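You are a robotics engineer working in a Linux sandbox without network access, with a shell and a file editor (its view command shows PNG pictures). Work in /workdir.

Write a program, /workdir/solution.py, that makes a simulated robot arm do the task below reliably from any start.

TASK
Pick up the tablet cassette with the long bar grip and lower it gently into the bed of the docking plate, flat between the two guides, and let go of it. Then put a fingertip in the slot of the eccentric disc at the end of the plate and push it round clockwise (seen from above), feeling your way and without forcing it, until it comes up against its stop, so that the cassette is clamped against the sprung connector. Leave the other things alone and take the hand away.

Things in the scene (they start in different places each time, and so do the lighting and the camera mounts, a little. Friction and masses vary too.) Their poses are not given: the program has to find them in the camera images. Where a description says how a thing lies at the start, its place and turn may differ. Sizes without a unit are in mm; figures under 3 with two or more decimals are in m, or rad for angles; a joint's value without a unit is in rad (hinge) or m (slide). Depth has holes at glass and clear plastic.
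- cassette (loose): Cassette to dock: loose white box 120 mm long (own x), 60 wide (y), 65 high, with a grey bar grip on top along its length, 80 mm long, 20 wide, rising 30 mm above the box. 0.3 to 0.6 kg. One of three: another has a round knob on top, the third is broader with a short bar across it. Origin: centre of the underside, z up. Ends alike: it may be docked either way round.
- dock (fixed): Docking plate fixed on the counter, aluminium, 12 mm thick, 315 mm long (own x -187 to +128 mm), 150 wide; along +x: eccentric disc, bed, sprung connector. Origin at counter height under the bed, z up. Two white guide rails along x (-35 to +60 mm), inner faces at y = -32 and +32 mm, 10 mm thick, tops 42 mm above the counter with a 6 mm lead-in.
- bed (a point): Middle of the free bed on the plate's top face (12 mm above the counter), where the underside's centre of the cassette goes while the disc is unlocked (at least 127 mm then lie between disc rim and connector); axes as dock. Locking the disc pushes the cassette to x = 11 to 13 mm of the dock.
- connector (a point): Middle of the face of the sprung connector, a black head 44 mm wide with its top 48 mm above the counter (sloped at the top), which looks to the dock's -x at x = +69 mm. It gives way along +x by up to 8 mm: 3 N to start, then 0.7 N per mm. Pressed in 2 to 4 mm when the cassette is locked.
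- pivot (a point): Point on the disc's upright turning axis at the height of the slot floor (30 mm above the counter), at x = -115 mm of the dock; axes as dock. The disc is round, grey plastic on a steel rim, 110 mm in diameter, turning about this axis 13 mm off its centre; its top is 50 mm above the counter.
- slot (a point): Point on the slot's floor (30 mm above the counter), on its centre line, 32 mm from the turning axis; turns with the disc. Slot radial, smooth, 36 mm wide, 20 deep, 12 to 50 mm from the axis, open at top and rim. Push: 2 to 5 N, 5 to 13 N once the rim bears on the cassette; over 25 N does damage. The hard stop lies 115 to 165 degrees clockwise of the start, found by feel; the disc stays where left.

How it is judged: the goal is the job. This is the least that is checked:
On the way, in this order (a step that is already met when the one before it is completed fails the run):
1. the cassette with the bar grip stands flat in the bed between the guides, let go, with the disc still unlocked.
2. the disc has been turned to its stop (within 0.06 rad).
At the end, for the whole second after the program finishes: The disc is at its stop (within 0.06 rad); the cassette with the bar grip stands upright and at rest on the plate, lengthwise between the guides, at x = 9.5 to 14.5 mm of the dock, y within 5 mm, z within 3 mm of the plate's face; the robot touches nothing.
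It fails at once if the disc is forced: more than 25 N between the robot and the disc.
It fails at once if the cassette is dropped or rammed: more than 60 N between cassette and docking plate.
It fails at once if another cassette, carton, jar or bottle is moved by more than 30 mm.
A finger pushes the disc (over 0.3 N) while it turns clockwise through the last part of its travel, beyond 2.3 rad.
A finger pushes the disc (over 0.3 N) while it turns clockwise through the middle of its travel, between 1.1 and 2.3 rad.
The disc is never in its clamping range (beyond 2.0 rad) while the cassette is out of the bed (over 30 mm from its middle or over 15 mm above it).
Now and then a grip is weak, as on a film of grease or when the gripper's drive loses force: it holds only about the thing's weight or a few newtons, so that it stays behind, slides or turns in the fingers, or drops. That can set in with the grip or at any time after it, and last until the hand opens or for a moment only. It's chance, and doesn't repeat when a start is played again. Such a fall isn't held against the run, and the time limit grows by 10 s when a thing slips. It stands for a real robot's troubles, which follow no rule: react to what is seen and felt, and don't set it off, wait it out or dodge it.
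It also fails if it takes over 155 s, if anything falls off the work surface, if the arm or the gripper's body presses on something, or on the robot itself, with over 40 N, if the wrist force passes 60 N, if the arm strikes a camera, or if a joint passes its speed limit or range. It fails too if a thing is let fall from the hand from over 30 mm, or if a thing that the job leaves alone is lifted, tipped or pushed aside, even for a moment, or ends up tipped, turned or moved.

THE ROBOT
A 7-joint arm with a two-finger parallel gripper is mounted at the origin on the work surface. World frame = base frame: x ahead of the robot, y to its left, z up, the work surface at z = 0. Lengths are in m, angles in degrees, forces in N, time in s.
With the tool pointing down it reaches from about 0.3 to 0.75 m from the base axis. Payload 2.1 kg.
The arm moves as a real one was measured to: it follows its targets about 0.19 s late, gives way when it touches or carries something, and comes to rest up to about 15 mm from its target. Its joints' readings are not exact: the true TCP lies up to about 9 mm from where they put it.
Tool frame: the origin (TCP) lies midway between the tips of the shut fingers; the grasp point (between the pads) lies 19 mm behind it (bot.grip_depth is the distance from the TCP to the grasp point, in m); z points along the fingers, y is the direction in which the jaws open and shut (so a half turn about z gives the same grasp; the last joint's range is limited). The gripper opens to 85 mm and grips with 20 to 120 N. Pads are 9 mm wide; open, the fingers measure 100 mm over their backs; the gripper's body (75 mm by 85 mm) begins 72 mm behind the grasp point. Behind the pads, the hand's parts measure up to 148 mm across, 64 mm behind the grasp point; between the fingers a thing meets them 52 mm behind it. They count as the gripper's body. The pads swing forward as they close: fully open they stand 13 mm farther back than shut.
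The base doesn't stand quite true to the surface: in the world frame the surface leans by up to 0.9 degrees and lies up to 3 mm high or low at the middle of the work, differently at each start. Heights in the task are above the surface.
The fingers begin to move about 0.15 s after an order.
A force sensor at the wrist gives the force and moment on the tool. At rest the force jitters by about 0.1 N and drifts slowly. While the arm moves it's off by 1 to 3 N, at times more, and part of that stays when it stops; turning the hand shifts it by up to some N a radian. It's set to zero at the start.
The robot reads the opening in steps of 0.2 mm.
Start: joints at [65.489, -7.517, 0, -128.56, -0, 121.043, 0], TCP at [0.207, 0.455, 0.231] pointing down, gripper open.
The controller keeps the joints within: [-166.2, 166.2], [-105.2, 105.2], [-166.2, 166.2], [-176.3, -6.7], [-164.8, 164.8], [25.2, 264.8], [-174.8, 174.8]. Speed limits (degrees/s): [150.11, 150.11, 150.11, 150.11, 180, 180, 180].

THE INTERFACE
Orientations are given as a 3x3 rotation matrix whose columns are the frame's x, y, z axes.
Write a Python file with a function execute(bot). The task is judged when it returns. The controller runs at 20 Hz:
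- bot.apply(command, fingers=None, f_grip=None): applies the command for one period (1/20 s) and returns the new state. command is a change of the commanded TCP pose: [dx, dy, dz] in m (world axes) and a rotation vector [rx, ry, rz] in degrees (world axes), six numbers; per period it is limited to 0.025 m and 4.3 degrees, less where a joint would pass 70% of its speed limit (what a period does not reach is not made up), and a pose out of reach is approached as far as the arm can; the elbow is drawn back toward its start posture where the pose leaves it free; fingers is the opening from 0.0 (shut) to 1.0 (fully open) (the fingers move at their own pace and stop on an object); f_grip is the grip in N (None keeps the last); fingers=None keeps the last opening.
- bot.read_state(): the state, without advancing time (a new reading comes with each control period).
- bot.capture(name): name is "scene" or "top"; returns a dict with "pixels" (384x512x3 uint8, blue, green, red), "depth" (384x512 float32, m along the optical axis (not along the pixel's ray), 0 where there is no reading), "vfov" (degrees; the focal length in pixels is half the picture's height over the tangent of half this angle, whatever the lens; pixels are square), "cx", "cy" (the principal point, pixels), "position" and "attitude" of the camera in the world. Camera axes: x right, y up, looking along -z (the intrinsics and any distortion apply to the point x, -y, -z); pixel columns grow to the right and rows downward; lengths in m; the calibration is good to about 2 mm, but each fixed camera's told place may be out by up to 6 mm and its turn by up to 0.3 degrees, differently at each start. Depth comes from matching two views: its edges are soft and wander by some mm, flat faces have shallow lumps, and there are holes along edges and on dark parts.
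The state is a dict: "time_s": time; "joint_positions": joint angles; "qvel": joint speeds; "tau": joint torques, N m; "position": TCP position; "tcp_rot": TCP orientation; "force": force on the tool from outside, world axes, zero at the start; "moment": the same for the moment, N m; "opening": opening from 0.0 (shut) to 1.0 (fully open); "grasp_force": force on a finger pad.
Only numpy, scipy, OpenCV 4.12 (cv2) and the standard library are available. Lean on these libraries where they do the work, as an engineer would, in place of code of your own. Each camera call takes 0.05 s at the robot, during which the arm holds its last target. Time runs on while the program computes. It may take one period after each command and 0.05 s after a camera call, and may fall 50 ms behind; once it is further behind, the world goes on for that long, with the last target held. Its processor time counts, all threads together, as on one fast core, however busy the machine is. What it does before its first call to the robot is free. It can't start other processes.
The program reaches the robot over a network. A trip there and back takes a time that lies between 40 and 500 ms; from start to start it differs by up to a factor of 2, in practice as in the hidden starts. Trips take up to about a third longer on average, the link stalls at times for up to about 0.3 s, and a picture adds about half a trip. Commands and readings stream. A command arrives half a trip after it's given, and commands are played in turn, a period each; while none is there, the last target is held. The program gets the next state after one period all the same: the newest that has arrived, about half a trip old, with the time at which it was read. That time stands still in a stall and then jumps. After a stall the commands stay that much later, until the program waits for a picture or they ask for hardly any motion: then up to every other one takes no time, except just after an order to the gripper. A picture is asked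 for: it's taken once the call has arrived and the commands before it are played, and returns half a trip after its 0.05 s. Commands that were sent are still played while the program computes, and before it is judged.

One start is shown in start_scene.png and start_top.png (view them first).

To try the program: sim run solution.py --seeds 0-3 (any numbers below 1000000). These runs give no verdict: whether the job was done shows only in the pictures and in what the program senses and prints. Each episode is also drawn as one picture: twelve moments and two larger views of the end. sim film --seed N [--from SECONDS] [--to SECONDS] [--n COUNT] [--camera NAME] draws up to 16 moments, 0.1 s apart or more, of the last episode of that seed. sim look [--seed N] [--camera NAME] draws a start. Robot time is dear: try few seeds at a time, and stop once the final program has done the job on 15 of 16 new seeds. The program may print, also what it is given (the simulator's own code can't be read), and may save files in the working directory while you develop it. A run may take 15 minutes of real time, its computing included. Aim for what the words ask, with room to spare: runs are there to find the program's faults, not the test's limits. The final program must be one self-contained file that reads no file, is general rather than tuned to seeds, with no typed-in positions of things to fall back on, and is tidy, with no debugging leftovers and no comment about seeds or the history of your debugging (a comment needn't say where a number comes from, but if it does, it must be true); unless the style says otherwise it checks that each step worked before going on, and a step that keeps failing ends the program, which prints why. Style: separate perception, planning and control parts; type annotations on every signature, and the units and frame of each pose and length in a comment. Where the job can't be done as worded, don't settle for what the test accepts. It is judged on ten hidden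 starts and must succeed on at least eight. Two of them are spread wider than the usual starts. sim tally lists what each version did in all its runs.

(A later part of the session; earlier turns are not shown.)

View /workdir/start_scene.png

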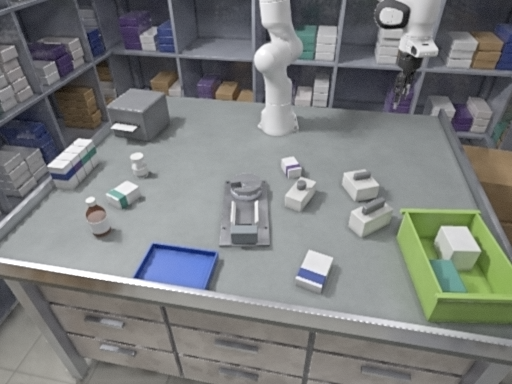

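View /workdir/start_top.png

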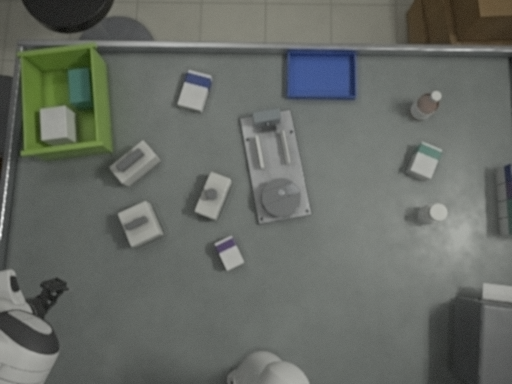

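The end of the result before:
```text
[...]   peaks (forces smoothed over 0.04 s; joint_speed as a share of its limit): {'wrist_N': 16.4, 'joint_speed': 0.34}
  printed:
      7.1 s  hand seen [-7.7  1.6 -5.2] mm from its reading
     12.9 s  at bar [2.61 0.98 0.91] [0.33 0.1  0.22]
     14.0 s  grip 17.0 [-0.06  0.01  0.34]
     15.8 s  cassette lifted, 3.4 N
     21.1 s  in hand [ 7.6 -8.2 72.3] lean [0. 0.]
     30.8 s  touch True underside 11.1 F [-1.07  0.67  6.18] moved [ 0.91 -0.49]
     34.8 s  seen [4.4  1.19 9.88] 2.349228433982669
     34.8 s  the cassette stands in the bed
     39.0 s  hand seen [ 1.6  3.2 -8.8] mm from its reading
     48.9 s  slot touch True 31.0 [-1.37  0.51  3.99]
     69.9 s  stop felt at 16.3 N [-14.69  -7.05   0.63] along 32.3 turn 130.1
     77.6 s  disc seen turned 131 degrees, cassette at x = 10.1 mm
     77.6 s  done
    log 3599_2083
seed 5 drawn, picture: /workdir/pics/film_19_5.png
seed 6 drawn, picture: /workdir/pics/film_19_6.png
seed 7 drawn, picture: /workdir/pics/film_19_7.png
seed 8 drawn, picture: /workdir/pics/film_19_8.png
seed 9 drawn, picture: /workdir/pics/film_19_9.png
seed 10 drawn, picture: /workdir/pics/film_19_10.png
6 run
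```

```bash
cd /workdir; python3 pl.py 3332_2019 40 68; cp a.png b.png; python3 pl.py 3219_1857 46 78
cat > inj.py <<'E'

_apply=_Rec.apply
def _inj(s,c,f=None,g=None):
    if not hasattr(s,'n'):
        s.n=0;s.done=0;s.mode=int(s.pics[0]['position'][0]*1e5)%4;print('mode',s.mode)
    if s.log and s.job and not s.done:
        l=s.log[-1];d=transform(np.linalg.inv(s.job.eyes.dock.pose),l['stance'][:3]);r=np.hypot(d[0],d[1])
        if l['tag'] in('carry','line_up') and (r<(.25,.10,.06,.03)[s.mode]):s.done=1;print('inject at',d)
    if s.done and s.n<6:s.n+=1;f=.42
    return _apply(s,c,f,g)
_Rec.apply=_inj
E
cat dev.py inj.py > dev_inj.py; sim run dev_inj.py --seeds 11-14
```

View /workdir/a.png

```text
seed 11: ran (29.25 s, 1.09 s of it while the program computed)
  peaks (forces smoothed over 0.04 s; joint_speed as a share of its limit): {'wrist_N': 7.42, 'joint_speed': 0.26}
  printed:
    mode 0
      7.4 s  hand seen [-9.8 -1.9  2.3] mm from its reading
     13.8 s  at bar [ 2.7   1.01 -0.78] [-0.03  0.13 -0.24]
     15.0 s  grip 17.2 [-0.49 -0.37  3.12]
     16.9 s  cassette lifted, 3.8 N
    inject at [-0.11  0.22  0.18]
     21.4 s  the cassette slipped from the fingers
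     25.7 s  found [0.6  0.09 0.03] 90.78282987690895
    Gave up: the cassette has fallen on its side.
    log 3106_2027
seed 12: ran (102.82 s, 1.23 s of it while the program computed)
  peaks (forces smoothed over 0.04 s; joint_speed as a share of its limit): {'wrist_N': 16.12, 'joint_speed': 0.27}
  printed:
    mode 2
      6.3 s  hand seen [-6.8  4.9 -0.1] mm from its reading
     11.6 s  at bar [2.75 0.55 0.51] [-0.06 -0.1   0.24]
     12.7 s  grip 16.6 [-0.86 -0.49  2.05]
     14.5 s  cassette lifted, 5.0 N
    inject at [0.   0.06 0.14]
     19.5 s  the cassette slipped from the fingers
     24.7 s  found [ 0.54 -0.13  0.02] 25.657580414815584
     31.4 s  hand seen [-6.1  8.7 -0.1] mm from its reading
     37.4 s  at bar [ 0.3  -1.25  2.48] [ 0.04 -0.18  0.21]
     38.5 s  grip 16.8 [-0.73 -1.24  1.21]
     40.4 s  cassette lifted, 4.9 N
     43.6 s  in hand [-5.9  1.6 70.1] lean [0. 0.]
     53.5 s  touch True underside 12.0 F [-2.34 -0.34  7.46] moved [ 0.59 -3.15]
     57.5 s  seen [ 5.18  2.84 10.09] 3.64684858769625
     57.5 s  the cassette stands in the bed
     61.8 s  hand seen [-6.6  7.5  0.1] mm from its reading
     69.5 s  slot touch True 30.9 [-2.16  0.56  5.71]
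     92.5 s  stop felt at 16.1 N [-15.34   4.89   0.61] along 30.9 turn 155.7
    100.3 s  disc seen turned 158 degrees, cassette at x = 12.8 mm
    100.3 s  done
    log 3175_1875
seed 13: ran (117.83 s, 0.98 s of it while the program computed)
  peaks (forces smoothed over 0.04 s; joint_speed as a share of its limit): {'wrist_N': 16.59, 'joint_speed': 0.3}
  printed:
    mode 0
      6.0 s  hand seen [2.1 8.9 0.7] mm from its reading
      9.4 s  at bar [-2.59 -0.92  0.65] [-0.35  0.06 -0.14]
     10.6 s  grip 16.8 [-0.76 -0.07  1.59]
     12.4 s  cassette lifted, 3.5 N
    inject at [-0.08  0.2   0.09]
     13.6 s  the cassette slipped from the fingers
     17.7 s  found [ 0.59  0.17 -0.  ] 1.1794703556174289
     23.5 s  hand seen [1.4 8.9 1. ] mm from its reading
     26.7 s  at bar [0.41 0.67 1.06] [ 0.16 -0.11 -0.3 ]
     27.9 s  grip 16.8 [-0.41 -0.39  1.17]
     29.7 s  cassette lifted, 1.5 N
     29.7 s  the cassette stayed behind
     40.8 s  found [ 0.59  0.17 -0.  ] 1.4038292720131282
     46.4 s  hand seen [ 1.9  8.2 -1.4] mm from its reading
     52.5 s  at bar [-1.16 -0.4   2.54] [-0.08  0.25  0.05]
     53.6 s  grip 16.6 [-0.78  0.07  1.63]
     55.4 s  cassette lifted, 3.8 N
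     59.3 s  in hand [ 0.8 -2.5 71.3] lean [ 0. -0.]
     68.1 s  touch True underside 11.8 F [-1.83 -0.13  6.69] moved [-0.08 -0.6 ]
     72.2 s  seen [5.13 1.25 9.42] 3.5006485560678984
     72.2 s  the cassette stands in the bed
     76.5 s  hand seen [ 4.9  6.8 -3. ] mm from its reading
     84.3 s  slot touch True 28.3 [-1.37  0.01  3.56]
    108.0 s  stop felt at 16.0 N [-14.61   6.6    0.98] along 31.1 turn 164.2
    115.6 s  disc seen turned 165 degrees, cassette at x = 8.6 mm
    115.6 s  done
    log 3562_2039
seed 14: ran (47.56 s, 1.32 s of it while the program computed)
  peaks (forces smoothed over 0.04 s; joint_speed as a share of its limit): {'wrist_N': 11.15, 'joint_speed': 0.24}
  printed:
    mode 3
      5.6 s  hand seen [0.8 8.5 3.2] mm from its reading
      9.1 s  at bar [-1.17 -1.26  2.09] [-0.04  0.01 -0.34]
     10.2 s  grip 16.6 [ 0.21 -1.08  2.55]
     12.1 s  cassette lifted, 1.0 N
     12.1 s  the cassette stayed behind
     20.4 s  found [ 0.4   0.29 -0.  ] 1.9395522228050803
     26.0 s  hand seen [-1.1  8.2  2.9] mm from its reading
     29.3 s  at bar [1.4  0.56 1.86] [ 0.34 -0.33  0.15]
     30.4 s  grip 16.8 [-0.74 -0.55  3.73]
     32.3 s  cassette lifted, 5.5 N
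    inject at [-0.01  0.03  0.15]
     38.4 s  in hand [-4.6 -9.8 77.7] lean [-0.  0.]
     39.2 s  the cassette slipped from the fingers
     44.1 s  found [ 0.55 -0.19  0.04] 61.96892837836205
    Gave up: the cassette has fallen on its side.
    log 3336_1921
seed 11 drawn, picture: /workdir/pics/film_23_11.png
seed 12 drawn, picture: /workdir/pics/film_23_12.png
seed 13 drawn, picture: /workdir/pics/film_23_13.png
seed 14 drawn, picture: /workdir/pics/film_23_14.png
4 run
```

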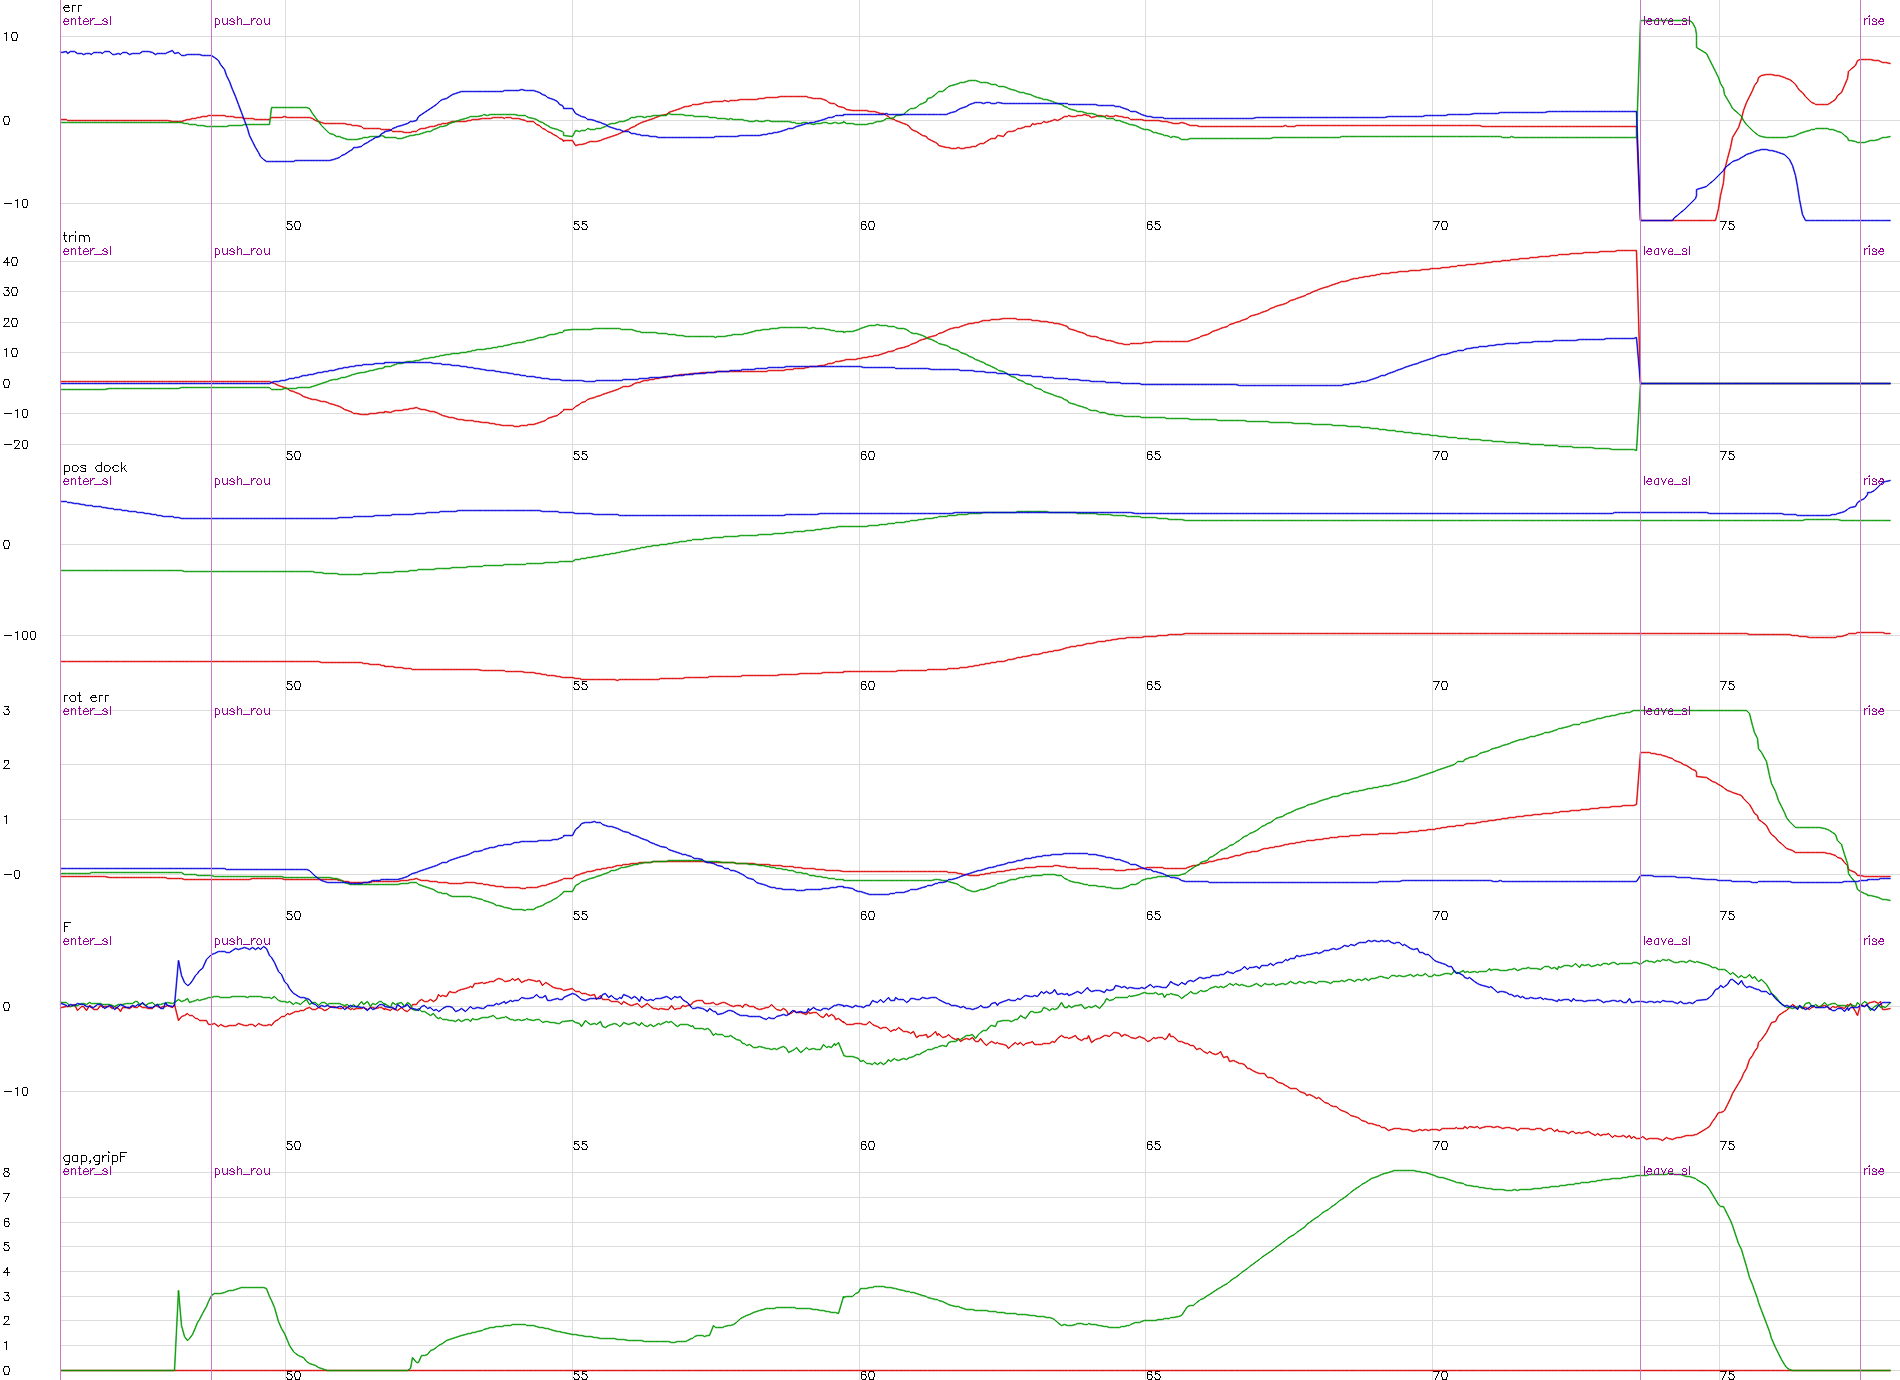

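```bash
cd /workdir; python3 pl.py 3562_2039 9 40; cp a.png b.png; python3 pl.py 3336_1921 8 42; sim film --seed 11 --from 19.8 --to 21.6 --n 12 --camera scene; sim film --seed 14 --from 37 --to 44 --n 12 --camera scene
```

View /workdir/a.png

View /workdir/b.png

View /workdir/pics/film_23_11.png

View /workdir/pics/film_23_14.png

```text
picture: /workdir/pics/part_0_11.png
picture: /workdir/pics/part_1_14.png
```

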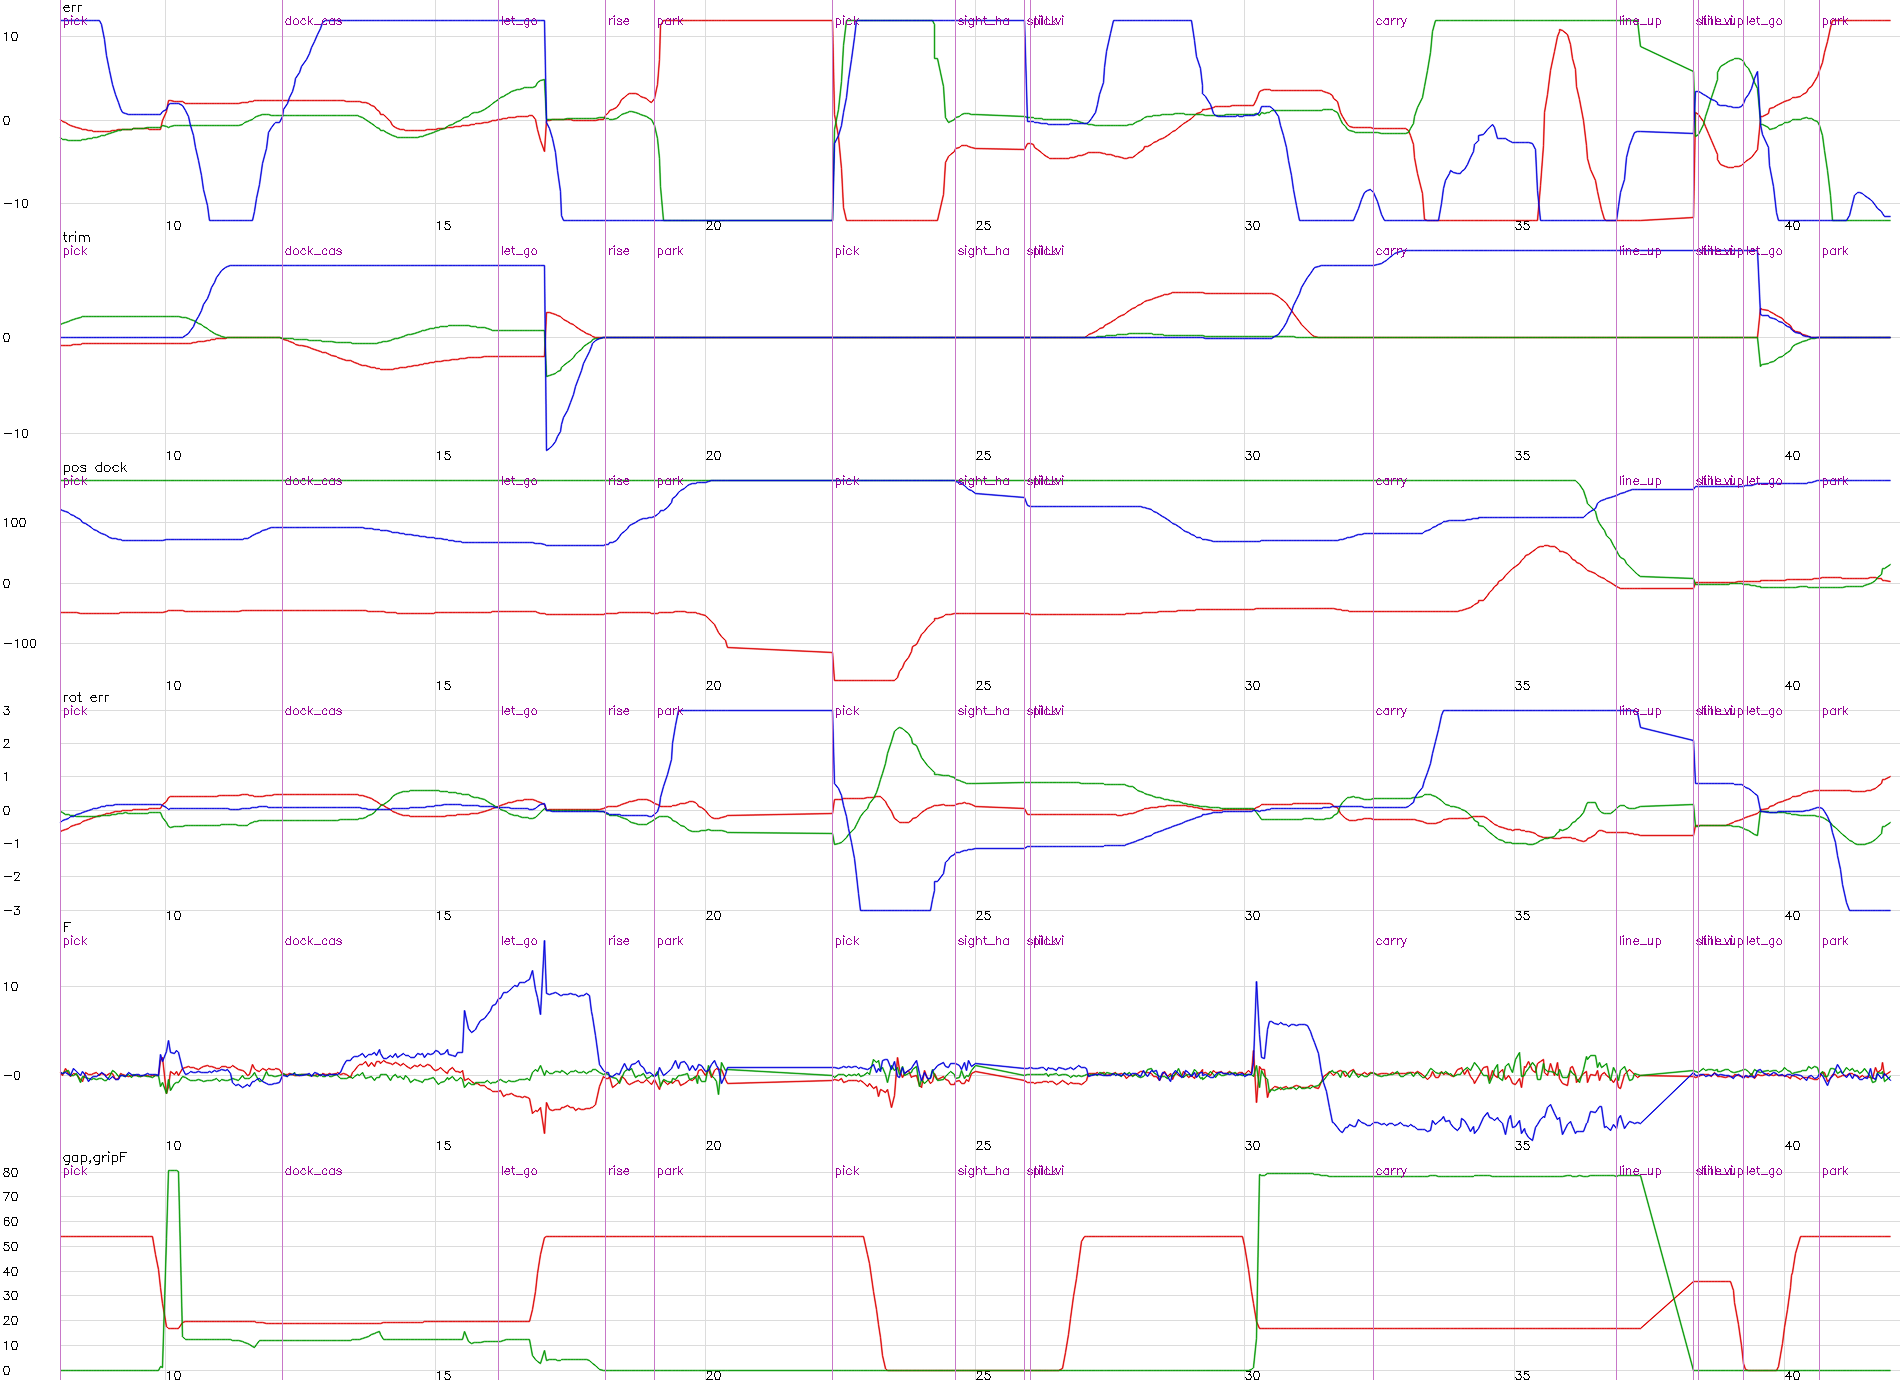

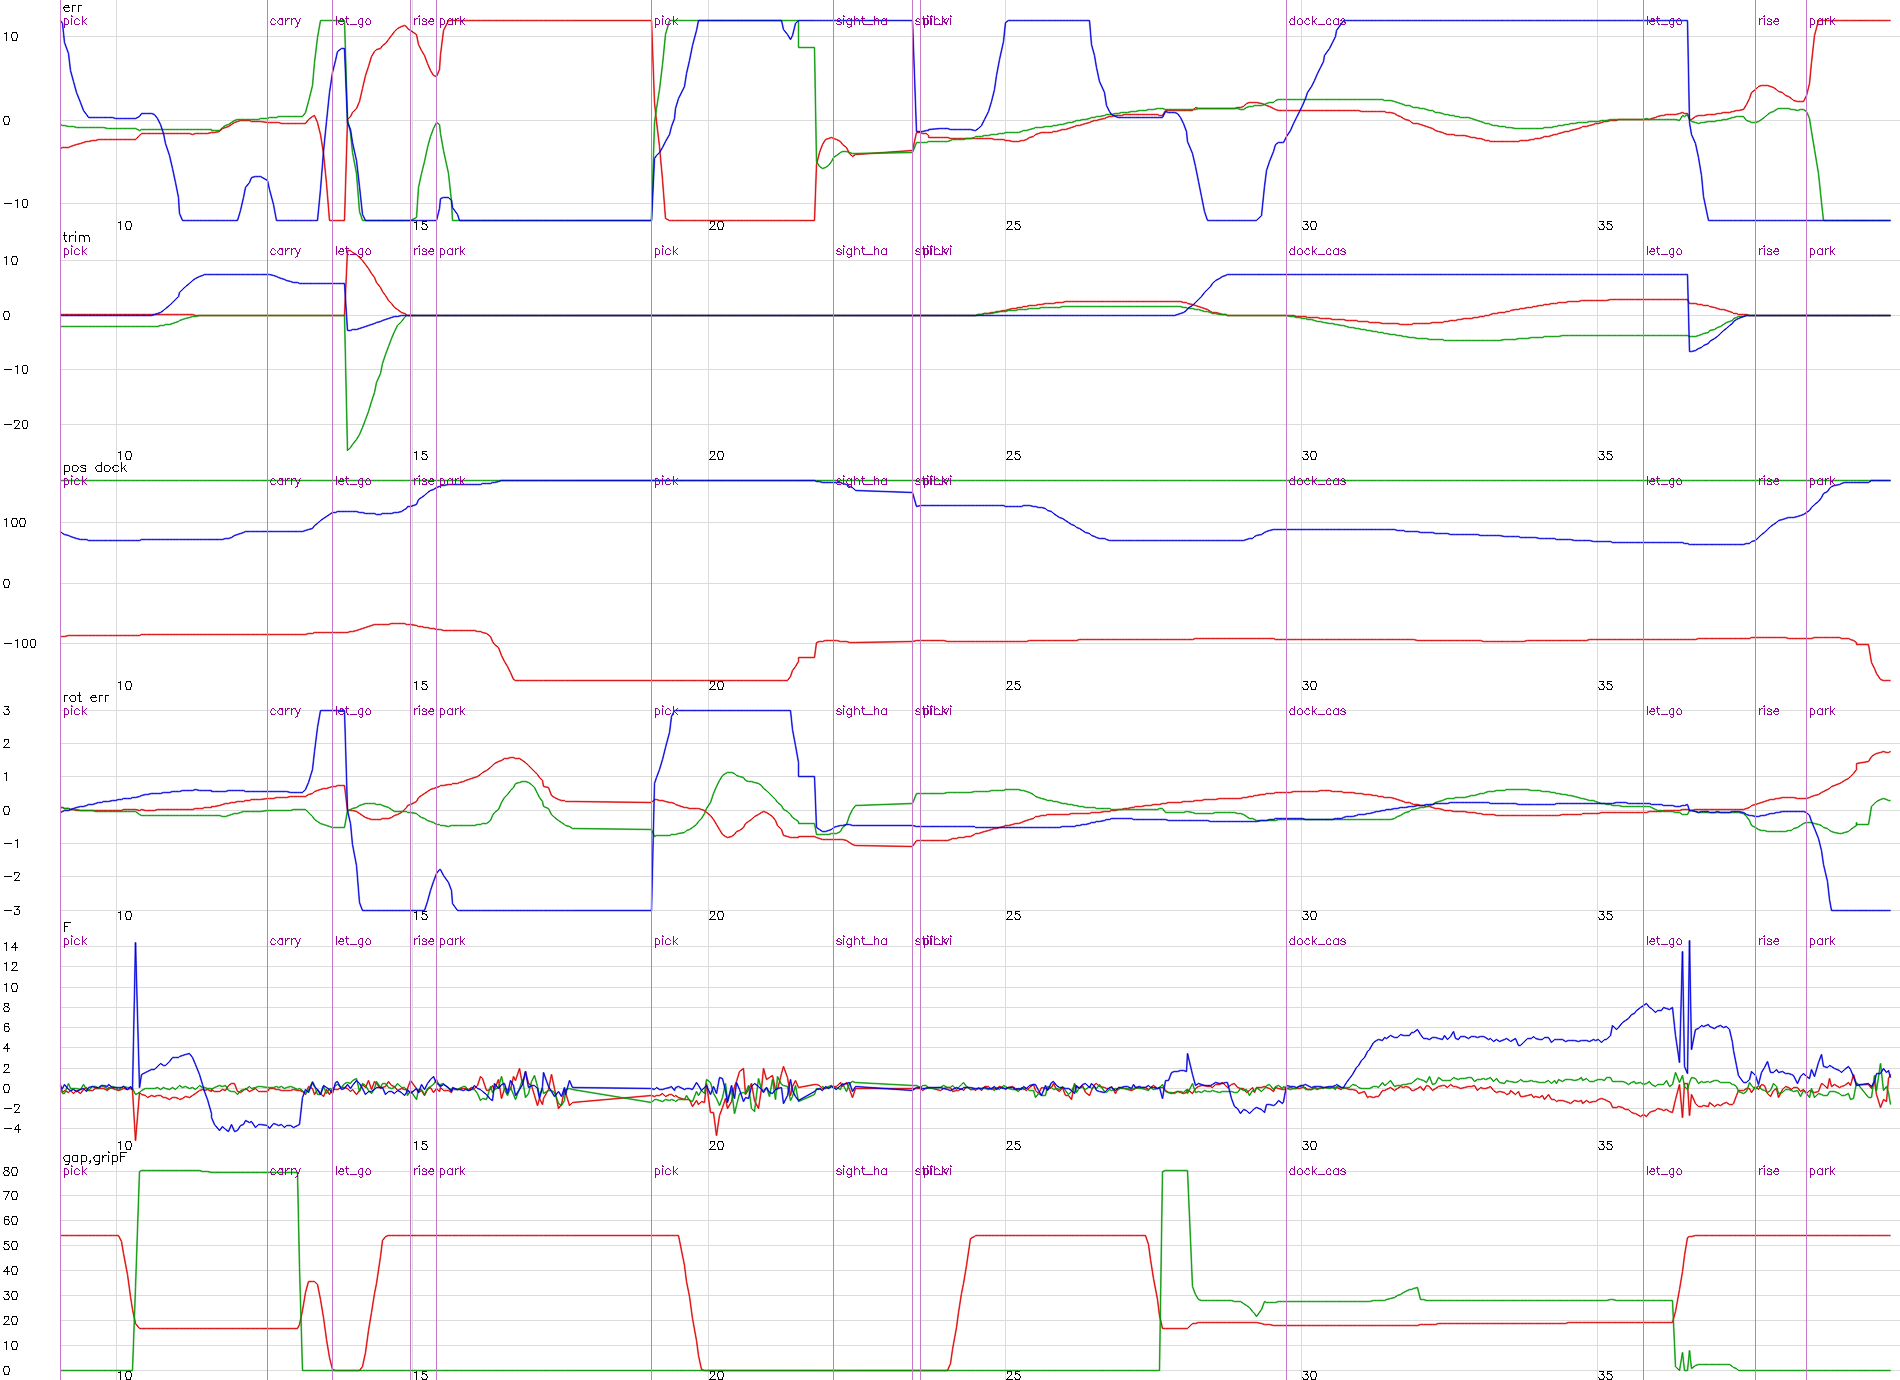

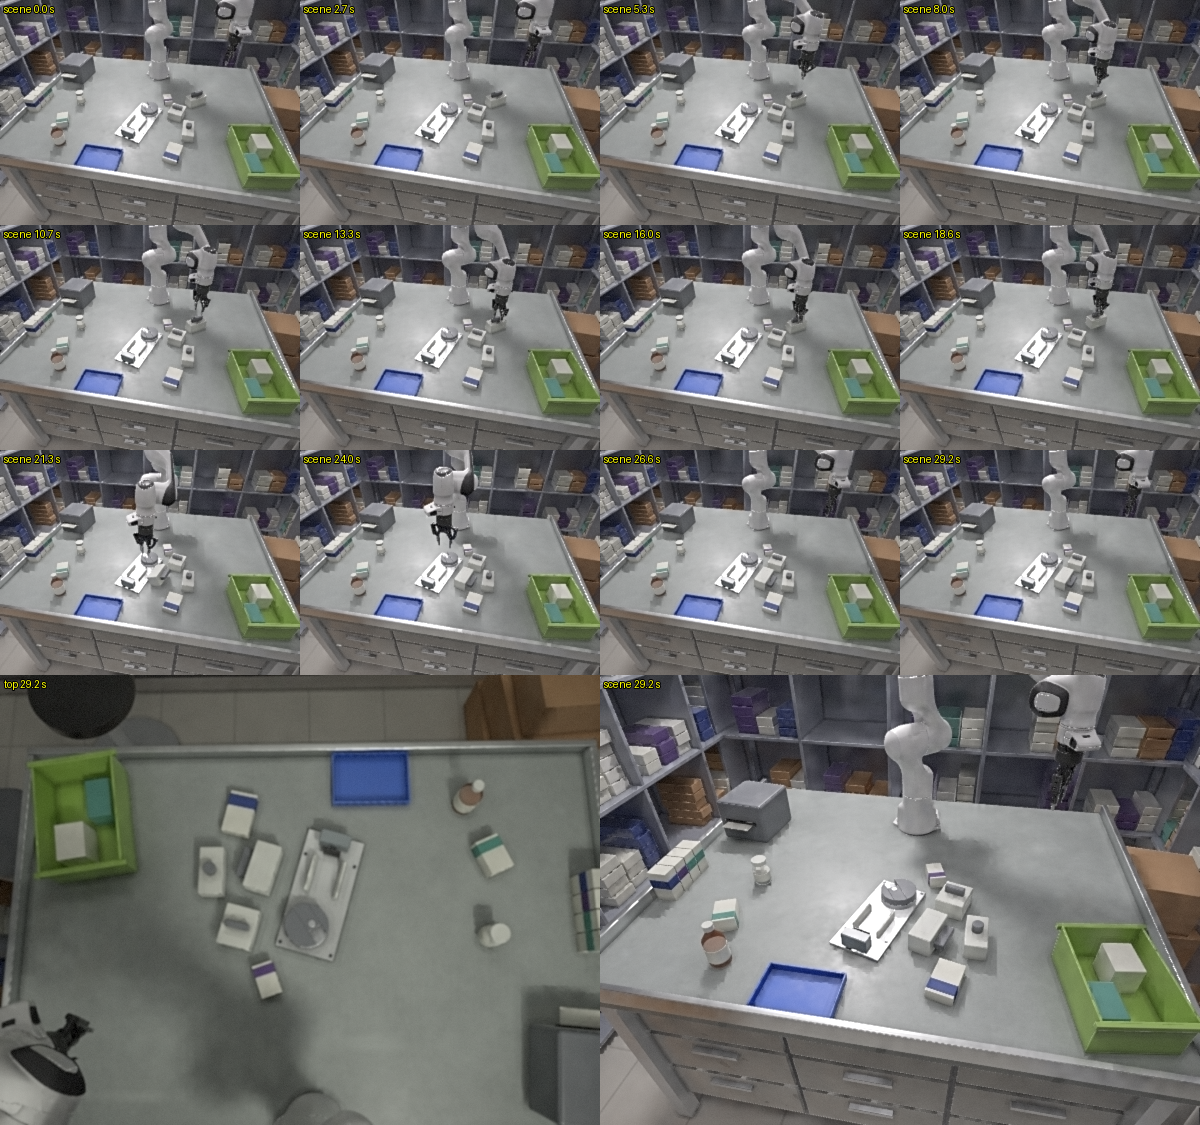

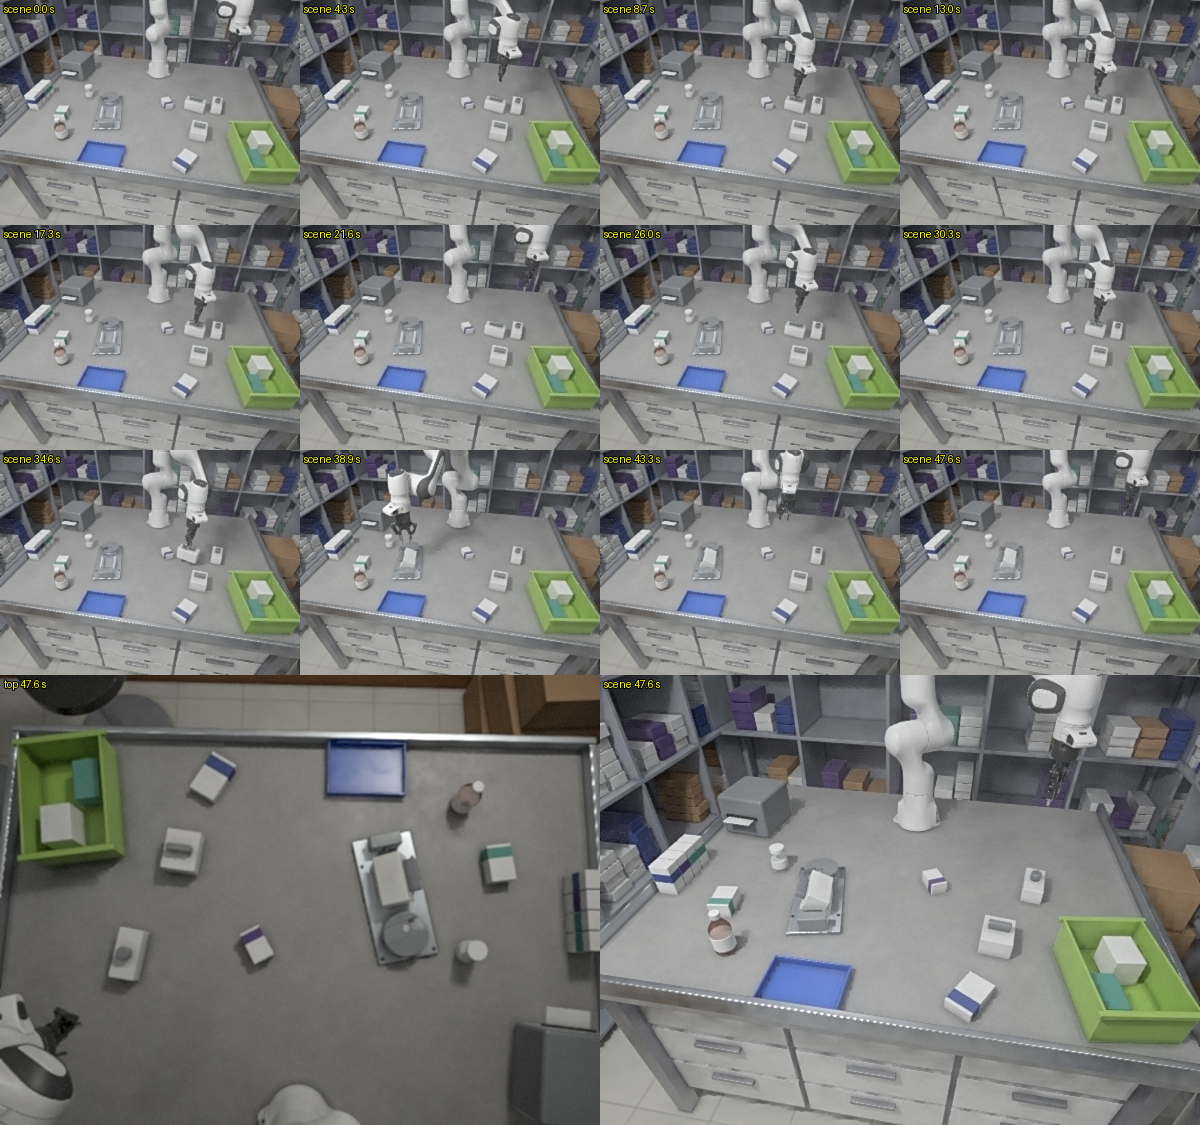

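```bash
cd /workdir; python3 - <<'E'
s=open('p_head.py').read()
s=s.replace("Model = list[",'''OPEN_HAND = (  # with the wrist and the bracket on it, tool frame
    Solid((-0.010, -0.045, -0.050), (0.010, 0.045, -0.020)),
    Solid((-0.020, -0.074, -0.120), (0.020, 0.074, -0.070)),
    Solid((-0.043, -0.043, -0.200), (0.043, 0.043, -0.120)),
    Solid((-0.050, -0.050, -0.250), (0.085, 0.085, -0.195)),
)
Model = list[''')
s=s.replace('''    cylinder: tuple[float, float, float] | None = None
''','''    cylinder: tuple[float, float, float] | None = None

    def grid(self, count: int) -> Array:
        """Points (m, the thing's frame) spread through the box, `count` to an edge."""
        return np.array(np.meshgrid(*np.linspace(self.low, self.high, count).T)).reshape(3, -1).T
''')
s=s.replace('''# ---------------------------------------------------------------- geometry''','''class Slipped(StepFailed):
    """The grip on the cassette has failed."""


# ---------------------------------------------------------------- geometry''')
s=s.replace("CASSETTE = (\n","CASSETTE = (  # cassette frame\n").replace("PLATE = (\n","PLATE = (  # plate, rails, connector and its housing, dock frame\n")
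s=s.replace("A pose is a 4x4 matrix that takes points of the named thing into the counter frame.","A pose is a 4x4 matrix that takes points of the named thing into the counter frame, unless\nanother frame is named.")
open('p_head.py','w').write(s)

s=open('p_perc.py').read()
s=s.replace('''        corners = [transform(pose, np.array(np.meshgrid(*zip(s.low, s.high))).reshape(3, -1).T)
                   for solids, pose in model for s in solids]
        pixels = view.project(np.vstack(corners))
''','''        pixels = view.project(np.vstack([transform(pose, s.grid(2)) for solids, pose in model for s in solids]))
''')
s=s.replace('''def match_from_above''','''def under(grid: Array, points: Array) -> Array:
    """The values of a height map, or of a map like it, under points (m, counter frame)."""
    cells = np.round((points[..., :2] - WORK_LOW) / CELL).astype(int)
    return grid[tuple(np.clip(cells, 0, np.array(grid.shape) - 1).T)]


def match_from_above''')
s=s.replace("self.others = np.where(own, 0.0, heights)  # height map of all but the cassette","self.others = np.where(own | (heights > ARM_HEIGHT), 0.0, heights)  # height map of the other things, m")
s=s.replace('''    grey: Array
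''','''    grey: Array  # brightness, 0 to 255
''')
s=s.replace('"""The part of a view around a model, for comparing the model with what is seen."""','"""The part of a view around a model, for comparing it, amid the `fixed` shapes, with what is seen."""')
open('p_perc.py','w').write(s)

s=open('p_plan.py').read()
a=s.index('def plan_carry')
s=s[:a]+'''def hand_has_room(others: Array, stance: Array) -> bool:
    """Whether the open hand at this stance is clear of the counter and of the things in a height map (m)."""
    points = transform(pose_of(stance), np.vstack([solid.grid(7) for solid in OPEN_HAND]))
    return bool((points[:, 2] > under(ndimage.median_filter(others, 3), points) + 0.005).all())


def swept_heights(others: Array) -> Array:
    """Map of the highest thing (m) that a cassette, however turned, would reach over from each cell."""
    width = 2 * round((np.hypot(BOX_LENGTH, BOX_WIDTH) / 2 + 0.015) / CELL) + 1
    return cv2.dilate(ndimage.minimum_filter(others, 2).astype(np.float32),
                      cv2.getStructuringElement(cv2.MORPH_ELLIPSE, (width, width)))


def plan_carry(others: Array, start: Array, end: Array) -> Array:
    """Stances that carry the cassette, upright, from above stance `start` to above stance `end`.

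    Of a family of curves it takes the one that best keeps off the other things (a height map, m),
    and stays as low along it as they allow, so that a cassette that slips has not far to fall.
    """
    room = ndimage.distance_transform_edt(ndimage.minimum_filter(others, 2) < 0.02) * CELL
    crowding = np.clip(1 - room / 0.10, 0.0, 1.0) ** 2
    share = np.linspace(0.0, 1.0, 60)[:, None]
    straight = (start + share * (end - start)) * (1, 1, 1, 0, 0, 1)

    def strides(way: Array) -> Array:
        return np.r_[0.0, np.linalg.norm(np.diff(way[:, :2], axis=0), axis=1)]

    def cost(way: Array) -> float:
        reach = np.linalg.norm(way[:, :2], axis=1)
        if reach.min() < min(REACH[0], reach[0], reach[-1]) or reach.max() > max(REACH[1], reach[0], reach[-1]):
            return np.inf
        return strides(way) @ (1 + 15 * under(crowding, way))

    bends = np.mgrid[-0.15:0.16:0.05, -0.15:0.16:0.05].reshape(2, -1).T  # m
    early, late = 6.75 * share * (1 - share) ** 2, 6.75 * share ** 2 * (1 - share)
    curves = [straight + np.pad(early * a + late * b, ((0, 0), (0, 4))) for a in bends for b in bends]
    way = min([straight, *curves], key=cost)

    needed = under(swept_heights(others), way) + CARRY_CLEARANCE + GRIP_HEIGHT
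    needed[[0, -1]] = np.maximum(needed[[0, -1]], (start[2], end[2]))
    run = np.cumsum(strides(way))
    way[:, 2] = (needed - 0.6 * np.abs(run[:, None] - run)).max(1)  # ramps up to each height that is needed
    return way


'''
s=s.replace("PUSH_RADIUS =","REACH = (0.34, 0.72)  # comfortable distances of the TCP from the base's axis, m\nPUSH_RADIUS =",1)
s=s.replace('''"""The point (m, counter frame) `along` a slot at angle `slot` and `ahead` (clockwise) of its centre line."""''','''"""The point (m, counter frame) `along` (m) a slot at angle `slot` (rad, dock frame).

    It lies `ahead` (m, clockwise) of the slot's centre line and at `height` (m above the counter).
    """''')
s=s.replace("at `height` midway","at `height` (m) midway")
open('p_plan.py','w').write(s)

s=open('p_ctrl.py').read()
def rep(name,nxt,new):
    global s
    a=s.index('    def '+name+'(');b=s.index('def '+nxt+'(');b=s.rfind('\n',0,b)+1;s=s[:a]+new+'\n'+s[b:]
s=s.replace('''class Slipped(StepFailed):
    """The cassette has left the fingers, or shifted too far in them."""


''','')
rep('force','correct','''    def grip_is_weak(self) -> bool:
        """Whether the pads have lost much of their force."""
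        return all(state["grasp_force"] < 0.6 * GRIP_FORCE for state in list(self.states)[-2:])

    def force(self, readings: int = 4) -> Array:
        """Mean force on the tool (N, world axes) over the latest readings."""
        return np.mean([state["force"] for state in list(self.states)[-readings:]], axis=0) - self.force_zero

    def zero_force(self) -> None:
        """Take the present force to be the weight of the load alone."""
        self.force_zero = self.force_zero + self.force(8) + (0.0, 0.0, self.load)
''')
s=s.replace('''    def follow(self, way: Array, speed: float, axes: Array | None = None) -> None:
        """Glide through the stances `way` at a mean `speed` (m/s).
''','''    def follow(self, way: Array, speed: float, axes: Array | None = None,
               halt: Callable[[], bool] | None = None) -> bool:
        """Glide through the stances `way` at a mean `speed` (m/s); False if `halt` cut it short.
''').replace('''            self.tick(axes)

    def move(''','''            self.tick(axes)
            if halt and halt():
                return False
        return True

    def move(''')
s=s.replace("if felt[2] > 1.0 else 1.0","if felt[2] + self.load > 1.0 else 1.0")
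s=s.replace("until it comes to rest against `force` (N).","until it comes to rest pressing with `force` (N).")
s=s.replace('''            error = np.clip(self.aim - self.stance(), -np.repeat((0.012, 0.03), 3), np.repeat((0.012, 0.03), 3))
''','''            error = np.clip(self.aim - self.stance(), -MOST_TRIM / 2, MOST_TRIM / 2)
''')
rep('set_jaws','report','''    def set_jaws(self, gap: float) -> None:
        """Order the pads `gap` (m) apart and wait until they have stopped."""
        self.jaws = gap / JAW_SPAN
        before = self.gap()
        for _ in range(round(3.5 / PERIOD)):
            self.tick()
            latest = list(self.states)[-5:]
            still = np.ptp([state["opening"] for state in latest]) * JAW_SPAN < 0.0005
            fresh = self.time() - latest[0]["time_s"] > 2 * PERIOD
            if abs(self.gap() - gap) < 0.002 or (still and fresh and abs(self.gap() - before) > 0.004):
                return


# -------------------------------------------------------------------- task

TRAVEL_HEIGHT = 0.17  # of the empty hand's TCP, m above the counter
OPEN_GAP = 0.054  # between the pads astride the bar, m
USUAL_WEIGHT, LEAST_WEIGHT = 4.5, 2.2  # of the cassette as felt, N
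STEEPEST_GRASP = 1.2  # tilt of a fallen cassette up to which its bar can be gripped, rad
TURNING_FORCE = 13.0  # most that the disc needs before its stop, N
STOP_FORCE, GUARD_FORCE = 17.0, 19.5  # most that is put on it: square to the slot's wall, and in all, N
LEAST_TURN, MOST_TURN = np.radians(115), np.radians(165)  # to the disc's stop, rad


class Job:
    """The steps of the task, each with its check."""

    def __init__(self, bot: Any) -> None:
        self.eyes = Eyes(bot.capture)
        self.arm = Arm(bot, self.eyes.corrections["top"])
        self.park_stance = self.arm.aim.copy()
''')
s=s.replace('''                self.report(f"hand seen {np.round(self.arm.offset * 1000, 1)} mm from its reading")\n''','')
rep('pick','line_up','''    def pick(self, cassette: Array) -> None:
        """Grip the bar of the cassette at this pose and lift it a little."""
        arm, dock = self.arm, self.eyes.dock
        above, grip = bar_stance(cassette, dock, BAR_TOP + 0.035), bar_stance(cassette, dock, GRIP_HEIGHT)
        upright = tilt_of(cassette) < 0.15
        lookout = above if upright else np.r_[above[:2], TRAVEL_HEIGHT, 0.0, 0.0, above[5]]
        arm.jaws = 0.0
        arm.move(at_height(lookout, max(lookout[2], TRAVEL_HEIGHT)))
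        arm.move(lookout, 0.1)
        self.sight_hand()
        arm.jaws = OPEN_GAP / JAW_SPAN
        if not upright:
            arm.move(at_height(above, TRAVEL_HEIGHT), 0.1)
        arm.move(above, 0.07)
        arm.settle(0.004)
        arm.zero_force()
        arm.move(grip, 0.05, axes=NOT_HEIGHT if upright else TURNS_ONLY)
        arm.settle(0.003, patience=2.5)
        if np.linalg.norm(arm.force()) > 3.0 and np.linalg.norm((arm.stance() - grip)[:3]) > 0.012:
            raise StepFailed("the fingers met something on the way to the bar")
        arm.set_jaws(0.0)
        if abs(arm.gap() - BAR_WIDTH) > 0.006:
            raise StepFailed(f"the fingers closed to {arm.gap() * 1000:.0f} mm, not on the bar")

        arm.holding, arm.load = True, USUAL_WEIGHT
        if arm.follow(at_height(arm.aim, arm.aim[2] + 0.024)[None], 0.04, halt=arm.grip_is_weak):
            arm.wait(ANSWER_TIME)
        if arm.grip_is_weak():
            raise Slipped("the grip is weak")
        arm.load = max(-arm.force(6)[2], 0.0)
        if arm.load < LEAST_WEIGHT:
            raise Slipped("the cassette stayed behind")
        self.report(f"cassette lifted, weighing {arm.load:.1f} N")

    def carry(self) -> None:
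        """Bring the held cassette over the bed; if the grip weakens, stop where it can be put down."""
        arm, dock = self.arm, self.eyes.dock
        over = np.r_[bed_place(dock, HOVER_HEIGHT + GRIP_HEIGHT), 0.0, 0.0, dock_heading(dock)]
        way = plan_carry(self.eyes.others, arm.aim, over)
        swept = swept_heights(self.eyes.others)

        def should_halt() -> bool:
            return arm.grip_is_weak() and bool(under(swept, arm.aim) < 0.008)

        if not (arm.follow(np.array([at_height(arm.aim, way[0, 2]), way[0]]), 0.1, halt=should_halt)
                and arm.follow(np.vstack([way, over]), 0.15, halt=should_halt)):
            raise Slipped("the grip has gone weak")
''')
s=s.replace('''            self.report(f"in hand {np.round(held[:3,3]*1000,1)} lean {np.degrees(goal[3:5])}")\n''','')
rep('lower','enter_slot','''    def lower(self) -> None:
        """Lower the held cassette into the bed by feel, until the plate carries it."""
        arm = self.arm
        nudge = np.zeros(3)
        for _ in range(3):
            hang = self.line_up(nudge)
            over = arm.aim.copy()
            arm.zero_force()
            if not arm.press_down(2.5, 0.012, entry=hang + DISC_TOP + 0.004, floor=hang + PLATE_TOP - 0.025):
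                raise Slipped("the cassette did not meet the plate")
            underside = arm.stance()[2] - hang
            if underside < PLATE_TOP + 0.010:
                for _ in range(round(1.2 / PERIOD)):
                    arm.give_way(arm.force() - (0.0, 0.0, 1.0))
                self.report(f"cassette set down {underside * 1000:.0f} mm above the counter")
                return
            self.report(f"the cassette caught {underside * 1000:.0f} mm above the counter")
            sideways = arm.force() * (1.0, 1.0, 0.0)
            nudge = nudge + 0.004 * sideways / max(np.linalg.norm(sideways), 1.0)
            arm.move(over, 0.04)
        raise StepFailed("the cassette does not go into the bed")

    def let_go(self) -> None:
        """Open the fingers and draw them back from the bar."""
        arm = self.arm
        arm.holding, arm.load = False, 0.0
        arm.set_jaws(OPEN_GAP)
        arm.aim_here()
        arm.move(arm.aim - np.r_[0.05 * arm.tool()[:3, 2], 0.0, 0.0, 0.0], 0.07)
        self.rise()

    def put_down(self) -> None:
        """Set down whatever is still in the fingers, right where it is, and let go."""
        if self.arm.holding:
            with suppress(Slipped):
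                self.arm.press_down(0.0, 0.02, entry=0.0, floor=GRIP_HEIGHT - 0.015)
        self.let_go()

    def dock_cassette(self) -> None:
        """Get the cassette standing in the bed, picking it up afresh after a slip."""
        cassette, dock = self.eyes.cassette, self.eyes.dock
        for _ in range(4):
            try:
                self.pick(cassette)
                self.carry()
                self.lower()
                self.let_go()
                seen = self.eyes.cassette_near(make_pose(bed_place(dock, PLATE_TOP), yaw_of(dock.pose)))
                if seen is not None and is_seated(seen, dock):
                    return
                self.report("the cassette is not seen flat in the bed")
            except StepFailed as trouble:
                self.report(str(trouble))
                self.put_down()
            self.park()
            cassette = self.eyes.cassette_anywhere()
            if is_seated(cassette, dock):
                return
            self.report(f"cassette found again, tilted by {np.degrees(tilt_of(cassette)):.0f} degrees")
            if tilt_of(cassette) > STEEPEST_GRASP:
                raise StepFailed("the cassette has fallen on its side")
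            if not hand_has_room(self.eyes.others, bar_stance(cassette, dock, GRIP_HEIGHT)):
                raise StepFailed("the hand has no room to reach the fallen cassette's bar")
        raise StepFailed("the cassette could not be docked")
''')
s=s.replace('''        """Put the shut fingers into the slot at angle `slot` (rad, dock frame); returns the TCP's height (m) for pushing."""''','''        """Put the shut fingers into the slot at angle `slot` (rad, dock frame), feeling for its floor.

        Returns the TCP's height (m above the counter) for pushing.
        """''')
s=s.replace('''            self.report(f"slot touch {touched} {height*1000:.1f} {arm.force()}")\n''','')
s=s.replace("arm.press_down(1.5, 0.009, DISC_TOP + 0.002, SLOT_FLOOR - 0.015)","arm.press_down(1.5, 0.009, entry=DISC_TOP + 0.002, floor=SLOT_FLOOR - 0.015)")
s=s.replace('''            self.report("the fingertip missed the slot")
''','''            self.report("the fingertip missed the slot")
            arm.move(at_height(arm.aim, over[2]), 0.05)
''')
s=s.replace('''f"stop felt at {push:.1f} N {arm.force()} along {along*1000:.1f} turn {np.degrees(dock.slot-slot):.1f}"''','''f"stop felt with {push:.1f} N"''')
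s=s.replace('''turn, clamped_at = np.pi + wrap(dock.slot - slot - np.pi + 0.5) - 0.5, (np.linalg.inv(dock.pose) @ cassette)[0, 3]''','''turn = LEAST_TURN + wrap(dock.slot - slot - LEAST_TURN)
            clamped_at = (np.linalg.inv(dock.pose) @ cassette)[0, 3]  # m, dock frame''').replace("clamped_at > 0.007","clamped_at > 0.006")
s=s.replace("travel, outward, pressed = 0.0, 0.0, 0","travel, outward = 0.0, 0.0  # ordered so far, m: round the circle, and along the slot\n        pressed = 0  # periods spent at the full force")
s=s.replace("# ----------------------------------------------------------------- control","# ----------------------------------------------------------------- control")
open('p_ctrl.py','w').write(s)
s=open('p_head.py').read()
s=s.replace("from dataclasses","from contextlib import suppress\nfrom dataclasses")
open('p_head.py','w').write(s)
s=open('inj.py').read()
s=s.replace("(.25,.10,.06,.03)","(.16,.12,.08,.03)")
open('inj.py','w').write(s)
E
sh mk.sh; cat dev.py inj.py > dev_inj.py; sim run dev_inj.py --seeds 14-17
```

```text
seed 14: ran (93.32 s, 1.94 s of it while the program computed)
  peaks (forces smoothed over 0.04 s; joint_speed as a share of its limit): {'wrist_N': 28.75, 'joint_speed': 0.56}
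  printed:
    mode 3
     12.0 s  cassette lifted, weighing 5.7 N
    inject at [-0.01  0.03  0.15]
     19.1 s  the cassette slipped from the fingers
     24.0 s  cassette found again, tilted by 62 degrees
     40.4 s  the arm does not reach its aim
     46.0 s  cassette found again, tilted by 65 degrees
     62.5 s  the arm does not reach its aim
     68.1 s  cassette found again, tilted by 60 degrees
     84.3 s  the arm does not reach its aim
     89.6 s  cassette found again, tilted by 62 degrees
    Gave up: the cassette could not be docked.
    log 3336_1921
seed 15: ran (129.5 s, 1.69 s of it while the program computed)
  peaks (forces smoothed over 0.04 s; joint_speed as a share of its limit): {'wrist_N': 16.22, 'joint_speed': 0.39}
  printed:
    mode 1
     13.5 s  cassette lifted, weighing 4.0 N
    inject at [-0.01  0.11  0.13]
     19.1 s  the cassette slipped from the fingers
     24.4 s  cassette found again, tilted by 58 degrees
     42.5 s  the grip is weak
     49.9 s  cassette found again, tilted by 58 degrees
     69.5 s  cassette lifted, weighing 4.1 N
     84.0 s  cassette set down 12 mm above the counter
     86.7 s  the cassette stands in the bed
    119.3 s  stop felt with 16.1 N
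    127.0 s  disc seen turned 127 degrees, cassette at x = 11.4 mm
    127.0 s  done
    log 3149_1982
seed 16: ran (92.26 s, 1.88 s of it while the program computed)
  peaks (forces smoothed over 0.04 s; joint_speed as a share of its limit): {'wrist_N': 9.52, 'joint_speed': 0.47}
  printed:
    mode 2
     12.4 s  cassette lifted, weighing 3.0 N
    inject at [0.   0.08 0.14]
     18.6 s  the cassette slipped from the fingers
     24.2 s  cassette found again, tilted by 62 degrees
     39.9 s  the arm does not reach its aim
     45.8 s  cassette found again, tilted by 64 degrees
     61.9 s  the arm does not reach its aim
     67.9 s  cassette found again, tilted by 58 degrees
     83.4 s  the arm does not reach its aim
     89.2 s  cassette found again, tilted by 61 degrees
    Gave up: the cassette could not be docked.
    log 3229_2009
seed 17: ran (139.42 s, 1.57 s of it while the program computed)
  peaks (forces smoothed over 0.04 s; joint_speed as a share of its limit): {'wrist_N': 16.65, 'joint_speed': 0.49}
  printed:
    mode 1
     15.5 s  cassette lifted, weighing 5.4 N
    inject at [0.01 0.12 0.13]
     23.2 s  the cassette slipped from the fingers
     28.8 s  cassette found again, tilted by 59 degrees
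     46.9 s  the grip is weak
     55.5 s  cassette found again, tilted by 62 degrees
     75.0 s  cassette lifted, weighing 5.8 N
     90.9 s  cassette set down 13 mm above the counter
     93.8 s  the cassette stands in the bed
    128.9 s  stop felt with 16.4 N
    136.9 s  disc seen turned 145 degrees, cassette at x = 13.1 mm
    136.9 s  done
    log 3448_1868
seed 14 drawn, picture: /workdir/pics/film_27_14.png
seed 15 drawn, picture: /workdir/pics/film_27_15.png
seed 16 drawn, picture: /workdir/pics/film_27_16.png
seed 17 drawn, picture: /workdir/pics/film_27_17.png
4 run
```

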